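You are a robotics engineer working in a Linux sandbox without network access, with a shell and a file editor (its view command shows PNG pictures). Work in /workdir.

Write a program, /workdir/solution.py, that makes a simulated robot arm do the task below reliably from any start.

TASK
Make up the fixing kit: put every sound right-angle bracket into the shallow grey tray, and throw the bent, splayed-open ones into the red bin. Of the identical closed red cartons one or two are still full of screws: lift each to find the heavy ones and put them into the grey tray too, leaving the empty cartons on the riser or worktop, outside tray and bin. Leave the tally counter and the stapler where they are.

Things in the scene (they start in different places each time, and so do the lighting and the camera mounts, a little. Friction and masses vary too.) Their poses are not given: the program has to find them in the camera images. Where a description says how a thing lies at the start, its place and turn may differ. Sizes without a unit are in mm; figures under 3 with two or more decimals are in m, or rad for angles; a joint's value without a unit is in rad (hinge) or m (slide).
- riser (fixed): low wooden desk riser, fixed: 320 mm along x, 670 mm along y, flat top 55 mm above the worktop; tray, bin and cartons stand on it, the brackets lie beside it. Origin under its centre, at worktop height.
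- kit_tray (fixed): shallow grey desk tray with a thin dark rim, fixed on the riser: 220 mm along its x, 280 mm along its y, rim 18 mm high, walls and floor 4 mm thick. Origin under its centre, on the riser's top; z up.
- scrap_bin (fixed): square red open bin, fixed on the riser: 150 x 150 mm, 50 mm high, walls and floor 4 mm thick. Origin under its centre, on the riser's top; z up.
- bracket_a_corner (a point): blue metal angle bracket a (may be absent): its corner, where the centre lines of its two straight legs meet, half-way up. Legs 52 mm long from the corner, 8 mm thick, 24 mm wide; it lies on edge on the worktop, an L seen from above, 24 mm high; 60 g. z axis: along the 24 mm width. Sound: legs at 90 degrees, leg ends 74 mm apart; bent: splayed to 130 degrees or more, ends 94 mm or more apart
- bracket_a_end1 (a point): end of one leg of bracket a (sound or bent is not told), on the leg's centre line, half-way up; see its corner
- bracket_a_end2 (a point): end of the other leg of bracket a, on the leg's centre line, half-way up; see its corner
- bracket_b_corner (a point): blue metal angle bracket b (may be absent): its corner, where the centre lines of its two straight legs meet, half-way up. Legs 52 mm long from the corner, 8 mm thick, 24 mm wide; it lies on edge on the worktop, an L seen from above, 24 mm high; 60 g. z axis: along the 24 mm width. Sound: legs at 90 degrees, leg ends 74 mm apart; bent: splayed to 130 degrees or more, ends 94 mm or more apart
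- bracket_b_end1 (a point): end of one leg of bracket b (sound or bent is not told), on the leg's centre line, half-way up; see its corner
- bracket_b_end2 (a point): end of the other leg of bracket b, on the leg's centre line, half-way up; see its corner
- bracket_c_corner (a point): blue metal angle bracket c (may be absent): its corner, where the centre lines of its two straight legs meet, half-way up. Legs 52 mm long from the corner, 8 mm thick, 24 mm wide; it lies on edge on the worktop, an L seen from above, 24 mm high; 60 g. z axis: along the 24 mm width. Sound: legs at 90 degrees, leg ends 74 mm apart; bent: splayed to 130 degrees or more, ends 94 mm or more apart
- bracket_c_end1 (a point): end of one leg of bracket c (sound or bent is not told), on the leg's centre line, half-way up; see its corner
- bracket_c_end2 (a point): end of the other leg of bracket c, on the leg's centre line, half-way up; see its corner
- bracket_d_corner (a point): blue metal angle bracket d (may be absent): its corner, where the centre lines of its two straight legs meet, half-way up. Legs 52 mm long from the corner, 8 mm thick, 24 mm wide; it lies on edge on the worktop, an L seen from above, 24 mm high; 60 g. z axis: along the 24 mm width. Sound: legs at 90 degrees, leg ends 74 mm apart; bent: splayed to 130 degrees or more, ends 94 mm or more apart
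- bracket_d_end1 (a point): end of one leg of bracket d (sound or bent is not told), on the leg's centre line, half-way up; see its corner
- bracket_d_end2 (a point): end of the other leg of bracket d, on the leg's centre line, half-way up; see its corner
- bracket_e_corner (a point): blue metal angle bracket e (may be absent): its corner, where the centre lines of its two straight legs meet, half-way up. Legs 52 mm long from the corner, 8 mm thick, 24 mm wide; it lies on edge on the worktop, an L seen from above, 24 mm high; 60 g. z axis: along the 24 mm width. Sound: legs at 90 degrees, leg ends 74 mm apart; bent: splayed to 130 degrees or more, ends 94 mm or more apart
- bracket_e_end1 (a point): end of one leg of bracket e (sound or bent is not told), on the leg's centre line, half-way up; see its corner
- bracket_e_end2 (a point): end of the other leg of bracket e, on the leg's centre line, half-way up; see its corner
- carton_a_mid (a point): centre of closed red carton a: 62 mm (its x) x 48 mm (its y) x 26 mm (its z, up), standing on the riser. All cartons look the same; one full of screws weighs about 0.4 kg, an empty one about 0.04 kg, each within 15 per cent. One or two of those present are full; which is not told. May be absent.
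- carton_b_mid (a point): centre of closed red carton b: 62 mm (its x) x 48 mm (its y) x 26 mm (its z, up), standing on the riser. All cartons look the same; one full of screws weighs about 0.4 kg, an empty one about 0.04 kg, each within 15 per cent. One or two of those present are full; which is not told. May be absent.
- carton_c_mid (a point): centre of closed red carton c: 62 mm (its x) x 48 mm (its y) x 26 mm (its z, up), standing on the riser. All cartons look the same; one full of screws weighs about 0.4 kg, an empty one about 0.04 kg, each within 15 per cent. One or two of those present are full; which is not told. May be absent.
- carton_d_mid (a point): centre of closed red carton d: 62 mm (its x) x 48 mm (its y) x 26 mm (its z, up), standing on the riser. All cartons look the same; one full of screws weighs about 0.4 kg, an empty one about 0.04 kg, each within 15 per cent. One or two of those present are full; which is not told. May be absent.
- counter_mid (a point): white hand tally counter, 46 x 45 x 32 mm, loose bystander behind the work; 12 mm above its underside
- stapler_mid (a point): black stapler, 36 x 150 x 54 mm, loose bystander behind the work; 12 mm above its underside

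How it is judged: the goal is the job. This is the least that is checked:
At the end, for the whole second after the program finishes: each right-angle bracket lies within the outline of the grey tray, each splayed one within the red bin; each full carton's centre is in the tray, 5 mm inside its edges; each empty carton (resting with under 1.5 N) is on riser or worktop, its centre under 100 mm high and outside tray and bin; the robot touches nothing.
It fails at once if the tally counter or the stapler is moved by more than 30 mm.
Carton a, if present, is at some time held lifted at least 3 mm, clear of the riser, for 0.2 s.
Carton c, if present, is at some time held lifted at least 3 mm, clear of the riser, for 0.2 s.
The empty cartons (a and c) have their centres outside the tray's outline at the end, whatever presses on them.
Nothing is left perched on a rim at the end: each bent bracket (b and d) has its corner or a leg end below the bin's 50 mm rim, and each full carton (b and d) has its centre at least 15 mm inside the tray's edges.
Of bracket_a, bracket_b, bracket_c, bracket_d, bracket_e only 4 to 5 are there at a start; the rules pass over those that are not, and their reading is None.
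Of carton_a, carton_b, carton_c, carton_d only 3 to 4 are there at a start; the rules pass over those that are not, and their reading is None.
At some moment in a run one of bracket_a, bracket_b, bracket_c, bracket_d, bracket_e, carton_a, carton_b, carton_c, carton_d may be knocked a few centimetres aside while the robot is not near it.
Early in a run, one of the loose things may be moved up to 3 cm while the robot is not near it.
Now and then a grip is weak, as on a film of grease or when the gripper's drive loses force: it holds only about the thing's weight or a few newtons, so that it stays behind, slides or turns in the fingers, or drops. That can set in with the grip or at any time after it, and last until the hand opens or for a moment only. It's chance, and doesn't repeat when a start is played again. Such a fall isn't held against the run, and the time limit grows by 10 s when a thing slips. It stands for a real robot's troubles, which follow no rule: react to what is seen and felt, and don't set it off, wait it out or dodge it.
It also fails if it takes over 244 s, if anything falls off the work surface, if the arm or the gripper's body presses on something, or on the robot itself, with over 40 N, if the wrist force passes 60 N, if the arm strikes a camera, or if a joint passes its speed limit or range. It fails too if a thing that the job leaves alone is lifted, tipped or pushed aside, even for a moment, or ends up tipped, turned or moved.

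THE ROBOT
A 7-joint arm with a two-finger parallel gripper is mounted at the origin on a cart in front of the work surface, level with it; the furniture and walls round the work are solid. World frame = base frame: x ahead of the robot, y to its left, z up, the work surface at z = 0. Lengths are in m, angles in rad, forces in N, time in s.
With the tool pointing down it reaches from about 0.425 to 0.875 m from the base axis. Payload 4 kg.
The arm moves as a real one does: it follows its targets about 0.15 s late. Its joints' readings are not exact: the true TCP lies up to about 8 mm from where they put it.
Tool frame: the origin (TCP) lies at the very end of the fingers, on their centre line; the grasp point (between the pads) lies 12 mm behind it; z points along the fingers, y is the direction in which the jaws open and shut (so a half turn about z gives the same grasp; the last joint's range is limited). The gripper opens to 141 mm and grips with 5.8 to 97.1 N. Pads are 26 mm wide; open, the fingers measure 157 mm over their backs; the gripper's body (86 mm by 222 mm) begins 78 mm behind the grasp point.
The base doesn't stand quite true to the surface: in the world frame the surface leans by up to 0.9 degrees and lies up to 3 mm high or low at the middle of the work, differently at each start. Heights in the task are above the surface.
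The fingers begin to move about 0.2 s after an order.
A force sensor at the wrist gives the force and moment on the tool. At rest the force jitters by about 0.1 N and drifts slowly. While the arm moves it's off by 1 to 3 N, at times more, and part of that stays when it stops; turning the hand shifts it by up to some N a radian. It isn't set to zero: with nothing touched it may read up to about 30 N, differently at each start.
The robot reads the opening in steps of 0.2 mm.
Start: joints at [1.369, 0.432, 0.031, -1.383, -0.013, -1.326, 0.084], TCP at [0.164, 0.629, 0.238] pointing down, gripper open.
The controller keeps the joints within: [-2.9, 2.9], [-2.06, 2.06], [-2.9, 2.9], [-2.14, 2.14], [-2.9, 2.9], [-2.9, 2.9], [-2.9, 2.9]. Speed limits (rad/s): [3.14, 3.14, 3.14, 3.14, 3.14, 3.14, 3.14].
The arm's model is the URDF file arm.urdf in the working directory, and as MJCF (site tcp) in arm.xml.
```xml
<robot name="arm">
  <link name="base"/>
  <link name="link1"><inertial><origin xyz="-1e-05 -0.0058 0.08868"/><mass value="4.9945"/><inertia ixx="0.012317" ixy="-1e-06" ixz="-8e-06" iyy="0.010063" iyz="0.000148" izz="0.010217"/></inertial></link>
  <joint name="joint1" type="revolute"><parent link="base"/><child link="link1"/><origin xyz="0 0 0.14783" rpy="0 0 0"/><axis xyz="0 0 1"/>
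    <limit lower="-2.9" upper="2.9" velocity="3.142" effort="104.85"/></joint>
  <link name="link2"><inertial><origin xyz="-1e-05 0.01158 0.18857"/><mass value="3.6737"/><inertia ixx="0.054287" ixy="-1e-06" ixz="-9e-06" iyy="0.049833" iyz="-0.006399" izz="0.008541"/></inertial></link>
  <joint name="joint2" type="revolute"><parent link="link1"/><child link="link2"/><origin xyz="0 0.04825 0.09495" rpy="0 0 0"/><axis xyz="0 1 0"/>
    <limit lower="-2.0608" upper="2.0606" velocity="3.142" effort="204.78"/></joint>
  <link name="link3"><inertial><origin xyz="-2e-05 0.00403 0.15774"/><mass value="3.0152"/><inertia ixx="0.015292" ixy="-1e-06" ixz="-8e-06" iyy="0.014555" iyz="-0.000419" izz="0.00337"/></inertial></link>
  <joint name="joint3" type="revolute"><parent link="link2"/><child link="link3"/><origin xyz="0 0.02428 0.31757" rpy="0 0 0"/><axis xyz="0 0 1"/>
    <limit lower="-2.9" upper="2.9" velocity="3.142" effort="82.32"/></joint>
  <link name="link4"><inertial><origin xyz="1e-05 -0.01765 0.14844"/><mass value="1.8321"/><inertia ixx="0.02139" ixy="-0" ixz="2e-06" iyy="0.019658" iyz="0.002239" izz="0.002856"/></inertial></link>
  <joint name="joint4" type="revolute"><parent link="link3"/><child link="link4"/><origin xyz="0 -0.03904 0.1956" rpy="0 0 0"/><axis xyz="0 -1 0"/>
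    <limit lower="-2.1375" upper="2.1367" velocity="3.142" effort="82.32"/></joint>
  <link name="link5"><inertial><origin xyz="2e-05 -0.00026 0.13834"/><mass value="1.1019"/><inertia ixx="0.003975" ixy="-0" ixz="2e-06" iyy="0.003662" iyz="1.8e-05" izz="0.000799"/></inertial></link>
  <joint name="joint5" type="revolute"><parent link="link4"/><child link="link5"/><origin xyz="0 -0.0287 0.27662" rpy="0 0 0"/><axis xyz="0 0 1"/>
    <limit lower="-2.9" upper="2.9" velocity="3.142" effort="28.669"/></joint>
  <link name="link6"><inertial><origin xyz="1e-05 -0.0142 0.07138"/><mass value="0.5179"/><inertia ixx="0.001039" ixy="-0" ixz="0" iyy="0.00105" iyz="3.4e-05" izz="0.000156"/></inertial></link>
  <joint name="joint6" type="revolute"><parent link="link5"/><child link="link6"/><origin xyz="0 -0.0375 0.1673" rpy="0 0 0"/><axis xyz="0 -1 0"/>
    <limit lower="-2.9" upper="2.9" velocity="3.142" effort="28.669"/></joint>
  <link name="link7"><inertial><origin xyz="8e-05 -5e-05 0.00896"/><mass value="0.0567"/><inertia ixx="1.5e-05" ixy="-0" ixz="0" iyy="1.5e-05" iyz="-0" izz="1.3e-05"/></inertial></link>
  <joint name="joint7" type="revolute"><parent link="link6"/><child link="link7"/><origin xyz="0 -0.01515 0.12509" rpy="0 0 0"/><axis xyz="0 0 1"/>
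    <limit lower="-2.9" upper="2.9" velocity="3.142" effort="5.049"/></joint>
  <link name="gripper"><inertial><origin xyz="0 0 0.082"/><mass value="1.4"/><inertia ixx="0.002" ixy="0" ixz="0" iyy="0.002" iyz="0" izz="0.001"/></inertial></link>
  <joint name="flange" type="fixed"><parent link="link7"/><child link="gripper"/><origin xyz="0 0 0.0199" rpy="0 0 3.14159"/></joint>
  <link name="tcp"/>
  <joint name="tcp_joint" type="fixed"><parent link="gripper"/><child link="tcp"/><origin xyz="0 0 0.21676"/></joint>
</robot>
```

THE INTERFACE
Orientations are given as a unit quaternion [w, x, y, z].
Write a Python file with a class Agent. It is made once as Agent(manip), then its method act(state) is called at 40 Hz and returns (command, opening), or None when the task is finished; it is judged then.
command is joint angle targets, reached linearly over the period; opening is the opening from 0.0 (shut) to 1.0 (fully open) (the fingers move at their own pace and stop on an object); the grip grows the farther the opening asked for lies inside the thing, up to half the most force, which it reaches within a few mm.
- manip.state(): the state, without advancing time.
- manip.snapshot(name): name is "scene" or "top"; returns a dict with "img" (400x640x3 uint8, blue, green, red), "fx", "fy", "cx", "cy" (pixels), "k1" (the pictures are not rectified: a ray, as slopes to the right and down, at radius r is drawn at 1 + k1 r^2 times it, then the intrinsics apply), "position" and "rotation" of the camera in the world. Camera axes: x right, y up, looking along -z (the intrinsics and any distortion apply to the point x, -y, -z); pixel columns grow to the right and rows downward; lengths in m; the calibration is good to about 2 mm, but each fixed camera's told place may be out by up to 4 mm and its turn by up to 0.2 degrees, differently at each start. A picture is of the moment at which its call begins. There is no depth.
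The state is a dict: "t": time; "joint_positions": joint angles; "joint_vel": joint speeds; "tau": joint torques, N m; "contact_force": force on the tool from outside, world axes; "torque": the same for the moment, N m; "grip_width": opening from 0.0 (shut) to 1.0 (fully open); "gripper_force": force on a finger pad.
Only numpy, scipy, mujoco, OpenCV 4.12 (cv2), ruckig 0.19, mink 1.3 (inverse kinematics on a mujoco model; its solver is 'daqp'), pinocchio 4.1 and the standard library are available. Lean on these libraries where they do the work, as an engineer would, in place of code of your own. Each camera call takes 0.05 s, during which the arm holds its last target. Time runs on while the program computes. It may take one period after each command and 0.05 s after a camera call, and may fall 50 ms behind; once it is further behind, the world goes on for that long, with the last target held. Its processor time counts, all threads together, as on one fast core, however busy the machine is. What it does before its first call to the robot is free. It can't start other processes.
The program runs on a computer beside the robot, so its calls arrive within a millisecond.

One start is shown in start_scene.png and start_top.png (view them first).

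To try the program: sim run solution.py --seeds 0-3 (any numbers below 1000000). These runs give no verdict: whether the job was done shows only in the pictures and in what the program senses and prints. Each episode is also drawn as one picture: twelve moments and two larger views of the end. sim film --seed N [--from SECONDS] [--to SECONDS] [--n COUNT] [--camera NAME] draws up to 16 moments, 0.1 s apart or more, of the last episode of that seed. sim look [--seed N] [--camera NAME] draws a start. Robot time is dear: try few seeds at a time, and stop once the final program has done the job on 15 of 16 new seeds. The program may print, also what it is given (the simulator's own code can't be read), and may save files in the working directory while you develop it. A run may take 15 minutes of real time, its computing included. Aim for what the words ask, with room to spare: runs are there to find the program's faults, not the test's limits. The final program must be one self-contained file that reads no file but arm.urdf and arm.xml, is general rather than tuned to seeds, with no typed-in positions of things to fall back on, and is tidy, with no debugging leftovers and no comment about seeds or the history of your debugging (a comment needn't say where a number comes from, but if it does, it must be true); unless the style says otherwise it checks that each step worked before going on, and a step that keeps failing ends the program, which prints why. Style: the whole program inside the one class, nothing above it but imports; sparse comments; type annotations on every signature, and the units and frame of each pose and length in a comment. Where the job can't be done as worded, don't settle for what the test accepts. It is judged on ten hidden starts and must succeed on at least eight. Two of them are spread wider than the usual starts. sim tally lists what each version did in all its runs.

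View /workdir/start_scene.png

View /workdir/start_top.png

```bash
cd /workdir; ls -la; cat arm.xml; sim --help; sim run --help; sim look --help; sim film --help; nproc
```

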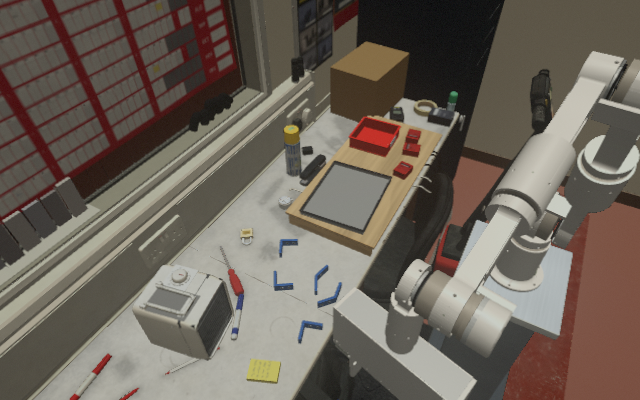

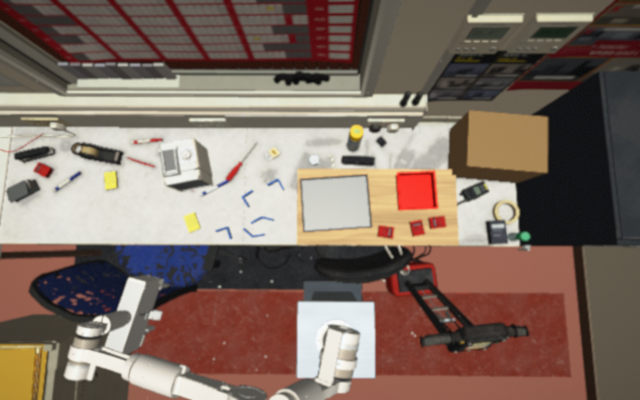

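```text
total 724
drwxr-xr-x  3 agent agent   4096 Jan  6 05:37 .
drwxr-xr-x 23 root  root    4096 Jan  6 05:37 ..
-rw-r--r--  1 agent agent   3473 Jan  1  1970 arm.urdf
-rw-r--r--  1 agent agent   2415 Jan  1  1970 arm.xml
drwxr-xr-x  2 agent agent   4096 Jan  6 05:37 pics
-rw-r--r--  1 agent agent 388580 Jan  1  1970 start_scene.png
-rw-r--r--  1 agent agent 329458 Jan  1  1970 start_top.png
<mujoco model="arm">
  <compiler angle="radian" eulerseq="XYZ"/>
  <worldbody>
    <body name="link1" pos="0 0 0.14783" euler="0 0 0">
      <joint name="joint1" axis="0 0 1" range="-2.9 2.9" armature="0.595"/>
      <inertial pos="-1e-05 -0.0058 0.08868" mass="4.9945" fullinertia="0.012317 0.010063 0.010217 -1e-06 -8e-06 0.000148"/>
      <body name="link2" pos="0 0.04825 0.09495" euler="0 0 0">
        <joint name="joint2" axis="0 1 0" range="-2.0608 2.0606" armature="1.11"/>
        <inertial pos="-1e-05 0.01158 0.18857" mass="3.6737" fullinertia="0.054287 0.049833 0.008541 -1e-06 -9e-06 -0.006399"/>
        <body name="link3" pos="0 0.02428 0.31757" euler="0 0 0">
          <joint name="joint3" axis="0 0 1" range="-2.9 2.9" armature="0.304"/>
          <inertial pos="-2e-05 0.00403 0.15774" mass="3.0152" fullinertia="0.015292 0.014555 0.00337 -1e-06 -8e-06 -0.000419"/>
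          <body name="link4" pos="0 -0.03904 0.1956" euler="0 0 0">
            <joint name="joint4" axis="0 -1 0" range="-2.1375 2.1367" armature="0.303"/>
            <inertial pos="1e-05 -0.01765 0.14844" mass="1.8321" fullinertia="0.02139 0.019658 0.002856 -0 2e-06 0.002239"/>
            <body name="link5" pos="0 -0.0287 0.27662" euler="0 0 0">
              <joint name="joint5" axis="0 0 1" range="-2.9 2.9" armature="0.0449"/>
              <inertial pos="2e-05 -0.00026 0.13834" mass="1.1019" fullinertia="0.003975 0.003662 0.000799 -0 2e-06 1.8e-05"/>
              <body name="link6" pos="0 -0.0375 0.1673" euler="0 0 0">
                <joint name="joint6" axis="0 -1 0" range="-2.9 2.9" armature="0.0439"/>
                <inertial pos="1e-05 -0.0142 0.07138" mass="0.5179" fullinertia="0.001039 0.00105 0.000156 -0 0 3.4e-05"/>
                <body name="link7" pos="0 -0.01515 0.12509" euler="0 0 0">
                  <joint name="joint7" axis="0 0 1" range="-2.9 2.9" armature="0.00638"/>
                  <inertial pos="8e-05 -5e-05 0.00896" mass="0.0567" fullinertia="1.5e-05 1.5e-05 1.3e-05 -0 0 -0"/>
                  <body name="gripper" pos="0 0 0.0199" euler="0 0 3.14159">
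                    <inertial pos="0 0 0.082" mass="1.4" diaginertia="0.002 0.002 0.001"/>
                    <site name="tcp" pos="0 0 0.21676"/>
                  </body>
                </body>
              </body>
            </body>
          </body>
        </body>
      </body>
    </body>
  </worldbody>
</mujoco>usage: sim [-h] {run,look,film,tally} ...

positional arguments:
  {run,look,film,tally}

options:
  -h, --help            show this help message and exit
usage: sim run [-h] [--seeds SEEDS] [--film] program

positional arguments:
  program

options:
  -h, --help     show this help message and exit
  --seeds SEEDS
  --film
usage: sim look [-h] [--seed SEED] [--camera CAMERA]

options:
  -h, --help       show this help message and exit
  --seed SEED
  --camera CAMERA
usage: sim film [-h] [--seed SEED] [--from START] [--to STOP] [--n N]
                [--camera CAMERA]

options:
  -h, --help       show this help message and exit
  --seed SEED
  --from START
  --to STOP
  --n N
  --camera CAMERA
4
```

```bash
cd /workdir; cat > dump.py <<'E'
import numpy as np, pickle, time, os
class Agent:
    def __init__(s, m):
        s.m=m; s.n=0
    def act(s, st):
        d={'state':st,'snaps':[{n:s.m.snapshot(n) for n in('scene','top')} for i in range(2)]}
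        os.makedirs('data',exist_ok=True)
        k=len(os.listdir('data'))
        pickle.dump(d,open('data/d%d_%d.pkl'%(k,time.time()*1000%1e6),'wb'))
        print(st)
        for n,v in d['snaps'][0].items(): print(n,{a:b for a,b in v.items() if a!='img'})
        return None
E
time sim run dump.py --seeds 0-2; ls data pics; sim look --seed 5; sim tally
```

```text
seed 0: ran (1.5 s)
  peaks (forces smoothed over 0.04 s; joint_speed as a share of its limit): {'wrist_N': 0.01, 'joint_speed': 0.0}
  printed:
    {'t': 0.0, 'joint_positions': array([ 1.36760367,  0.43251042,  0.03427866, -1.38818564, -0.01322842,
           -1.32362648,  0.08573894]), 'joint_vel': array([-2.06713170e-03, -1.19785705e-03, -1.72175408e-03,  7.38037951e-05,
            8.69446441e-04,  2.28859905e-03,  1.87132333e-04]), 'tau': array([-5.24858887e-02, -4.44247466e+01, -1.94031131e+00,  1.47319208e+01,
           -1.62514087e+00, -7.17913589e-02,  1.32998429e-02]), 'contact_force': array([  8.07003341,  15.80332455, -26.4892406 ]), 'torque': array([ 0.40204467, -0.4958958 , -0.17485962]), 'gripper_force': 0.0, 'grip_width': 0.9995872473669228}
    scene {'fx': 420.30260362232383, 'fy': 420.30260362232383, 'cx': 325.80133020426615, 'cy': 199.38886150982054, 'k1': 0.02499764904477112, 'position': array([0.11837119, 0.91472892, 1.04050498]), 'rotation': array([-0.20425948, -0.09712639,  0.37501506,  0.89900403])}
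    top {'fx': 350.7680685639396, 'fy': 350.7680685639396, 'cx': 323.1661747028169, 'cy': 197.8577804659401, 'k1': 0.006952185463517935, 'position': array([0.37203207, 0.05279546, 1.48730582]), 'rotation': array([ 0.7059677 ,  0.0602088 , -0.05570398, -0.7034782 ])}
seed 1: ran (1.5 s)
  peaks (forces smoothed over 0.04 s; joint_speed as a share of its limit): {'wrist_N': 0.57, 'joint_speed': 0.0}
  printed:
    {'t': 0.0, 'joint_positions': array([ 1.37228738,  0.43254425,  0.03414649, -1.38819959, -0.01326998,
           -1.32731775,  0.08596786]), 'joint_vel': array([ 0.01303504, -0.00078845,  0.00198591,  0.00069204,  0.00159308,
            0.00095375,  0.00147174]), 'tau': array([-8.86529564e-01, -4.40101688e+01, -1.95648198e+00,  1.47884210e+01,
           -1.59682401e+00, -4.01782391e-02,  5.03993572e-03]), 'contact_force': array([  2.43424801, -14.85706486,  -6.82497783]), 'torque': array([-0.17059364,  0.04044864, -0.16161001]), 'gripper_force': 0.0, 'grip_width': 0.9995872473669228}
    scene {'fx': 420.30260362232383, 'fy': 420.30260362232383, 'cx': 325.80133020426615, 'cy': 199.38886150982054, 'k1': 0.02499764904477112, 'position': array([0.14629365, 0.94203788, 1.03981277]), 'rotation': array([-0.23045047, -0.09251537,  0.37592257,  0.89275737])}
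    top {'fx': 350.7680685639396, 'fy': 350.7680685639396, 'cx': 323.1661747028169, 'cy': 197.8577804659401, 'k1': 0.006952185463517935, 'position': array([0.39231339, 0.05498483, 1.48409252]), 'rotation': array([-0.69896737, -0.04328637,  0.04805796,  0.71222281])}
seed 2: ran (1.5 s)
  peaks (forces smoothed over 0.04 s; joint_speed as a share of its limit): {'wrist_N': 0.02, 'joint_speed': 0.0}
  printed:
    {'t': 0.0, 'joint_positions': array([ 1.36606018,  0.43253059,  0.03427612, -1.38340739, -0.01324561,
           -1.32345605,  0.08556061]), 'joint_vel': array([ 0.0012232 ,  0.00026329,  0.00134087, -0.00067819,  0.00086253,
           -0.00019537,  0.00021938]), 'tau': array([-1.98712448e-01, -4.45628601e+01, -1.93981685e+00,  1.87832375e+01,
           -1.61420369e+00, -1.03274356e-01, -9.13704343e-04]), 'contact_force': array([ -0.60075851,  -5.83305951, -22.67680817]), 'torque': array([ 0.1722018 ,  0.32352769, -0.08879365]), 'gripper_force': 0.0, 'grip_width': 0.9995872473669228}
    scene {'fx': 420.30260362232383, 'fy': 420.30260362232383, 'cx': 325.80133020426615, 'cy': 199.38886150982054, 'k1': 0.02499764904477112, 'position': array([0.11131872, 0.91060285, 1.04817019]), 'rotation': array([-0.22469106, -0.09651337,  0.37309187,  0.8949869 ])}
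    top {'fx': 350.7680685639396, 'fy': 350.7680685639396, 'cx': 323.1661747028169, 'cy': 197.8577804659401, 'k1': 0.006952185463517935, 'position': array([0.3544346 , 0.03150859, 1.50690265]), 'rotation': array([-0.69405354, -0.06250755,  0.05194488,  0.71532106])}
3 run
data:
d0_878386.pkl
d1_878424.pkl
d2_878485.pkl

pics:
picture: /workdir/pics/look_1.png
version 1, dump.py: 3 runs, on seeds 0-2; peak wrist force 1 N, highest fall 0 mm, largest shift of a thing to be left alone 0 mm
The program as it stands hasn't run.

real	0m5.398s
user	0m0.024s
sys	0m0.000s
```

```bash
cd /workdir; for s in 10 11 12 13 14 15; do sim look --seed $s --camera top; done; sim look --seed 10 --camera scene; python3 -c "
import cv2,glob
for f in sorted(glob.glob('pics/*')): print(f,cv2.imread(f).shape)"
cat > rect.py <<'E'
import numpy as np, cv2, pickle, glob,sys
from scipy.spatial.transform import Rotation as R
def proj(c,P):
    Rm=R.from_quat(np.roll(c['rotation'],-1)).as_matrix()
    p=(P-c['position'])@Rm
    x=p[...,0]/-p[...,2]; y=p[...,1]/p[...,2]
    k=1+c['k1']*(x*x+y*y)
    return np.stack([c['fx']*x*k+c['cx'],c['fy']*y*k+c['cy']],-1)
def rect(c,z,x0=.38,x1=.95,y0=-.55,y1=.7,res=.001):
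    X,Y=np.meshgrid(np.arange(x1,x0,-res),np.arange(y1,y0,-res),indexing='ij')
    uv=proj(c,np.stack([X,Y,0*X+z],-1)).astype('f4')
    return cv2.remap(c['img'],uv[...,0],uv[...,1],cv2.INTER_CUBIC)
if __name__=='__main__':
  for i,f in enumerate(sorted(glob.glob('data/*.pkl'))):
    d=pickle.load(open(f,'rb'))
    s=d['snaps'][0]
    print(np.std(s['top']['img'].astype(float)-d['snaps'][1]['top']['img']))
    cv2.imwrite('r%d.png'%i,np.vstack([rect(s['top'],.024),rect(s['scene'],.024)]))
E
python3 rect.py
```

View /workdir/r0.png

View /workdir/r1.png

View /workdir/pics/look_1.png

```text
picture: /workdir/pics/look_2.png
picture: /workdir/pics/look_3.png
picture: /workdir/pics/look_4.png
picture: /workdir/pics/look_5.png
picture: /workdir/pics/look_6.png
picture: /workdir/pics/look_7.png
picture: /workdir/pics/look_8.png
pics/look_1.png (400, 640, 3)
pics/look_2.png (400, 640, 3)
pics/look_3.png (400, 640, 3)
pics/look_4.png (400, 640, 3)
pics/look_5.png (400, 640, 3)
pics/look_6.png (400, 640, 3)
pics/look_7.png (400, 640, 3)
pics/look_8.png (400, 640, 3)
1.2558896741636145
1.1101032282967993
1.0657365423169076
```

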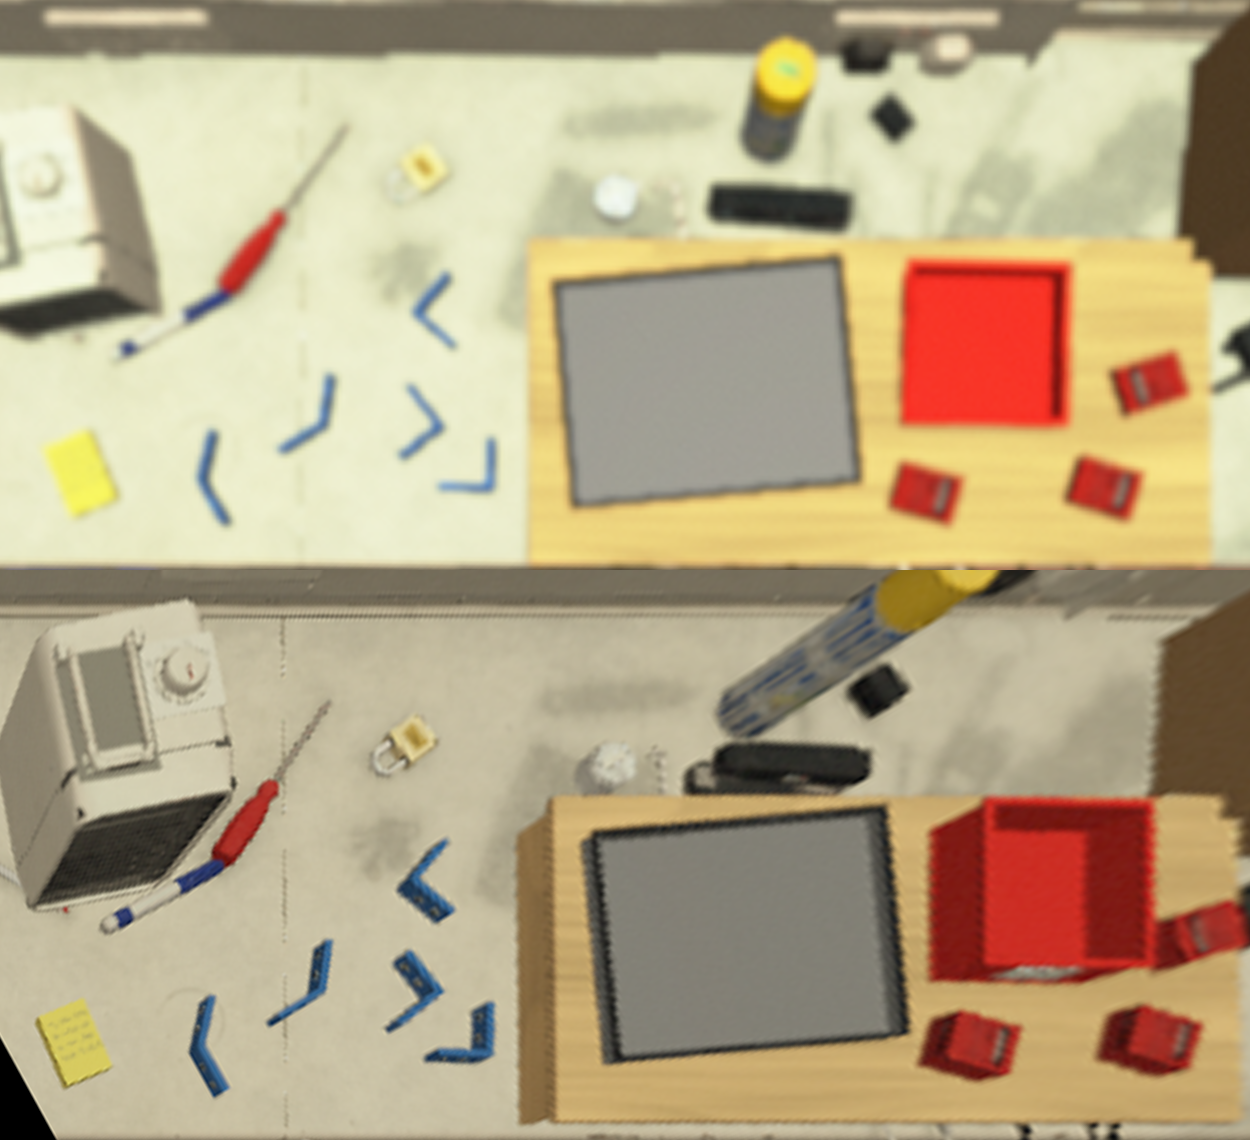

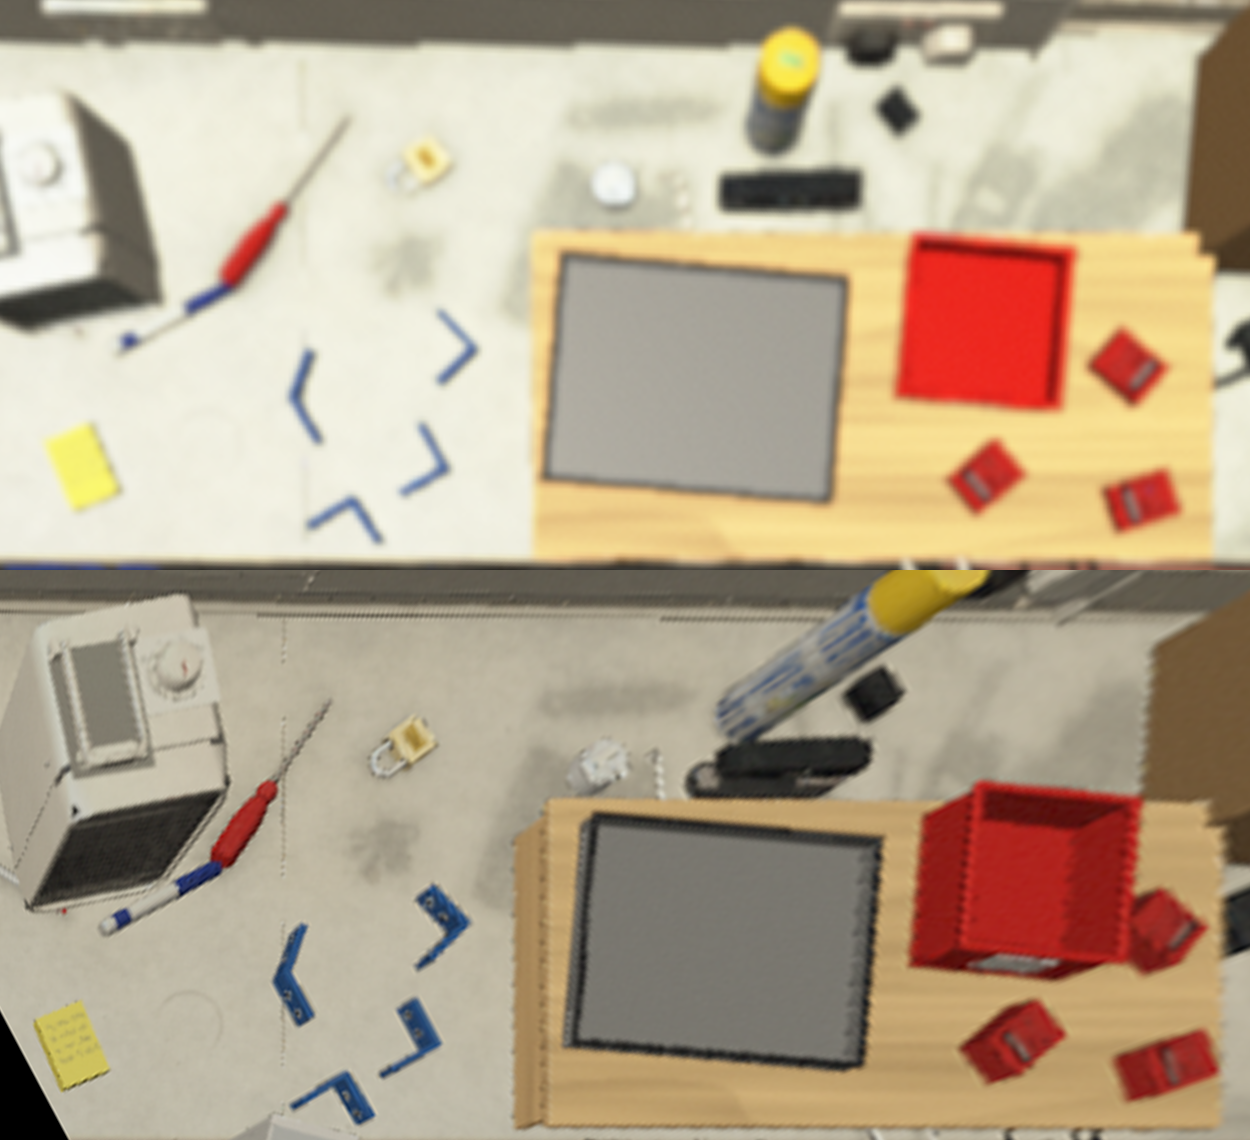

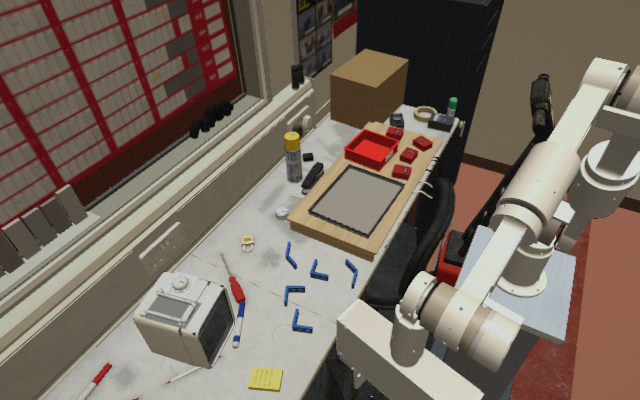

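```bash
cd /workdir; for s in 16 17 18 19 20 21; do sim look --seed $s --camera top >/dev/null; done; python3 -c "
import cv2,numpy as np
ims=[cv2.resize(cv2.imread('pics/look_%d.png'%i)[120:270,170:500],None,fx=2,fy=2,interpolation=cv2.INTER_CUBIC) for i in [2,3,4,5,6,7,9,10,11,12,13,14]]
cv2.imwrite('m.png',np.vstack([np.hstack(ims[i:i+3]) for i in range(0,12,3)]))
a=cv2.imread('start_scene.png');b=cv2.imread('start_top.png')
cv2.imwrite('g.png',np.hstack([cv2.resize(a[230:400,300:520],None,fx=4,fy=4,interpolation=cv2.INTER_CUBIC),cv2.resize(b[230:400,30:250],None,fx=4,fy=4,interpolation=cv2.INTER_CUBIC)]))"; sim look --seed 3 --camera foo
```

View /workdir/m.png

```text
refused: cameras: scene, top
```

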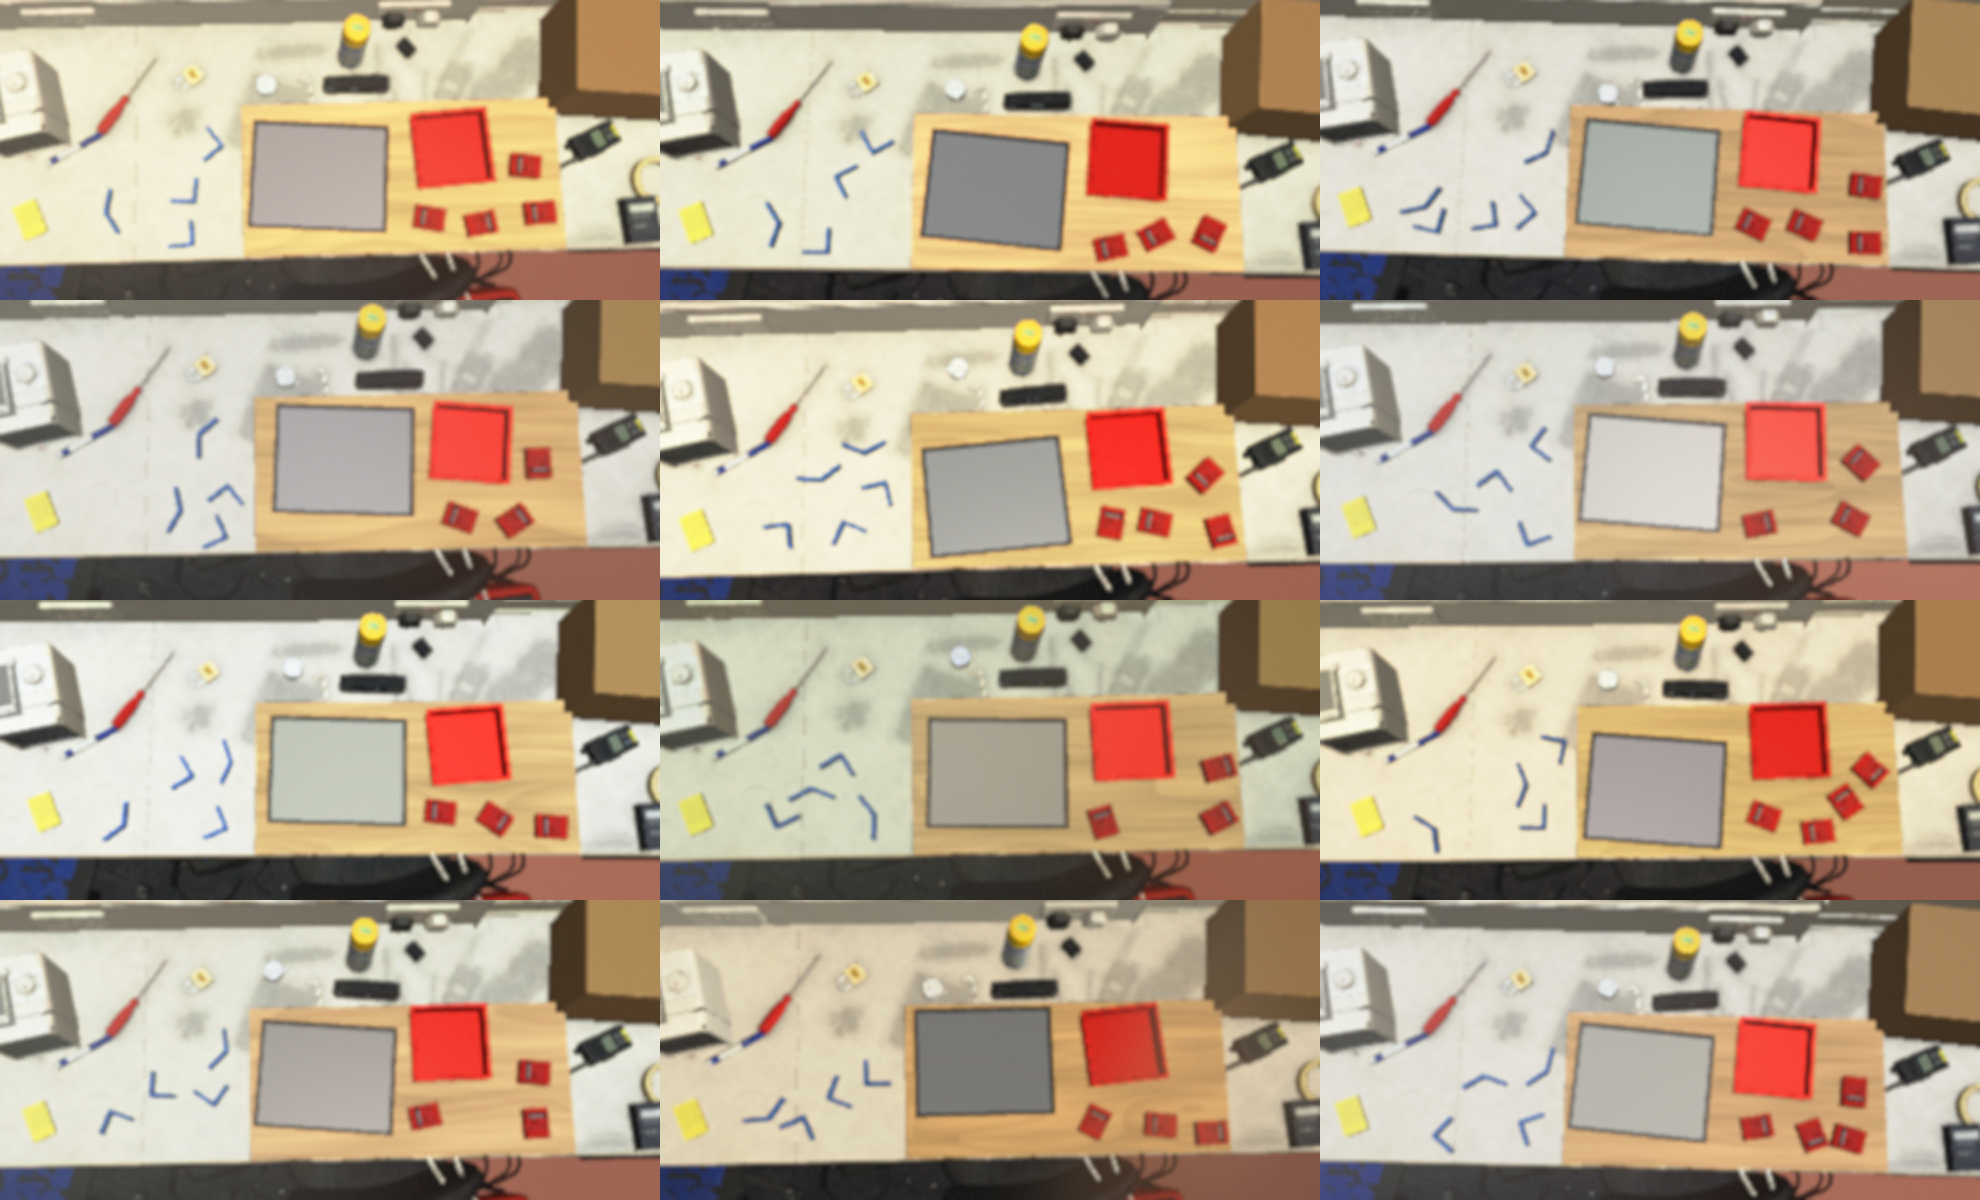

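```bash
cd /workdir; cat > feat.py <<'E'
import cv2,numpy as np
rows=[]
for i in [2,3,4,5,7,10,13]:
    im=cv2.imread('pics/look_%d.png'%i)[120:270,170:500].astype('f4')
    px=im.reshape(-1,3); w=np.median(px[px[:,0]>np.percentile(px[:,0],70)],0)
    n=im/w; B,G,R=n[...,0],n[...,1],n[...,2]
    blue=B-G; blue=blue-np.maximum(cv2.morphologyEx(blue,cv2.MORPH_OPEN,np.ones((11,11))),-1)
    blue2=B-G-0*R
    red=(R-G)/(R+G+.1); warm=(R-B)/(R+B+.1)
    print(i,w,np.percentile(blue2[60:125,50:115],[50,99.5]),np.percentile(red[60:125,200:280],[20,50,70,90]),np.percentile(warm[110:125,130:270],[10,30,50]))
    rows.append(np.hstack([np.clip(x,0,1)*255 for x in (blue2*4+.3,red*1.5,warm*3)]))
cv2.imwrite('m.png',cv2.resize(np.vstack(rows),None,fx=2,fy=2,interpolation=cv2.INTER_NEAREST))
E
python3 feat.py
```

View /workdir/m.png

```text
2 [210. 236. 241.] [0.01109767 0.25213078] [0.04817563 0.07010802 0.40223134 0.52261251] [-0.0031643   0.19677271  0.20589089]
3 [209. 232. 234.] [0.01004374 0.25658558] [0.0602075  0.0821857  0.51936479 0.65054412] [-0.05559473 -0.05219635  0.21762228]
4 [213. 225. 227.] [0.00989056 0.21587231] [0.09423904 0.09933593 0.49609783 0.53465021] [-0.02438153  0.22624089  0.22963509]
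5 [215. 225. 225.] [0.0097158  0.22952353] [0.08418655 0.09762204 0.34919297 0.50216448] [0.21972747 0.22857143 0.23524286]
7 [216. 223. 224.] [0.0044843  0.20117922] [0.08075579 0.08500887 0.32546287 0.41884413] [0.08095543 0.19659936 0.20351461]
10 [189. 215. 211.] [0.00465119 0.23873312] [0.0900147  0.0929262  0.26417628 0.53594238] [0.08946889 0.19570607 0.20334703]
13 [181. 211. 223.] [0.00235665 0.28915608] [0.09010403 0.09411531 0.26827212 0.51574177] [0.22227089 0.22632736 0.22888491]
[ WARN:0@0.089] global loadsave.cpp:1063 imwrite_ Unsupported depth image for selected encoder is fallbacked to CV_8U.
```

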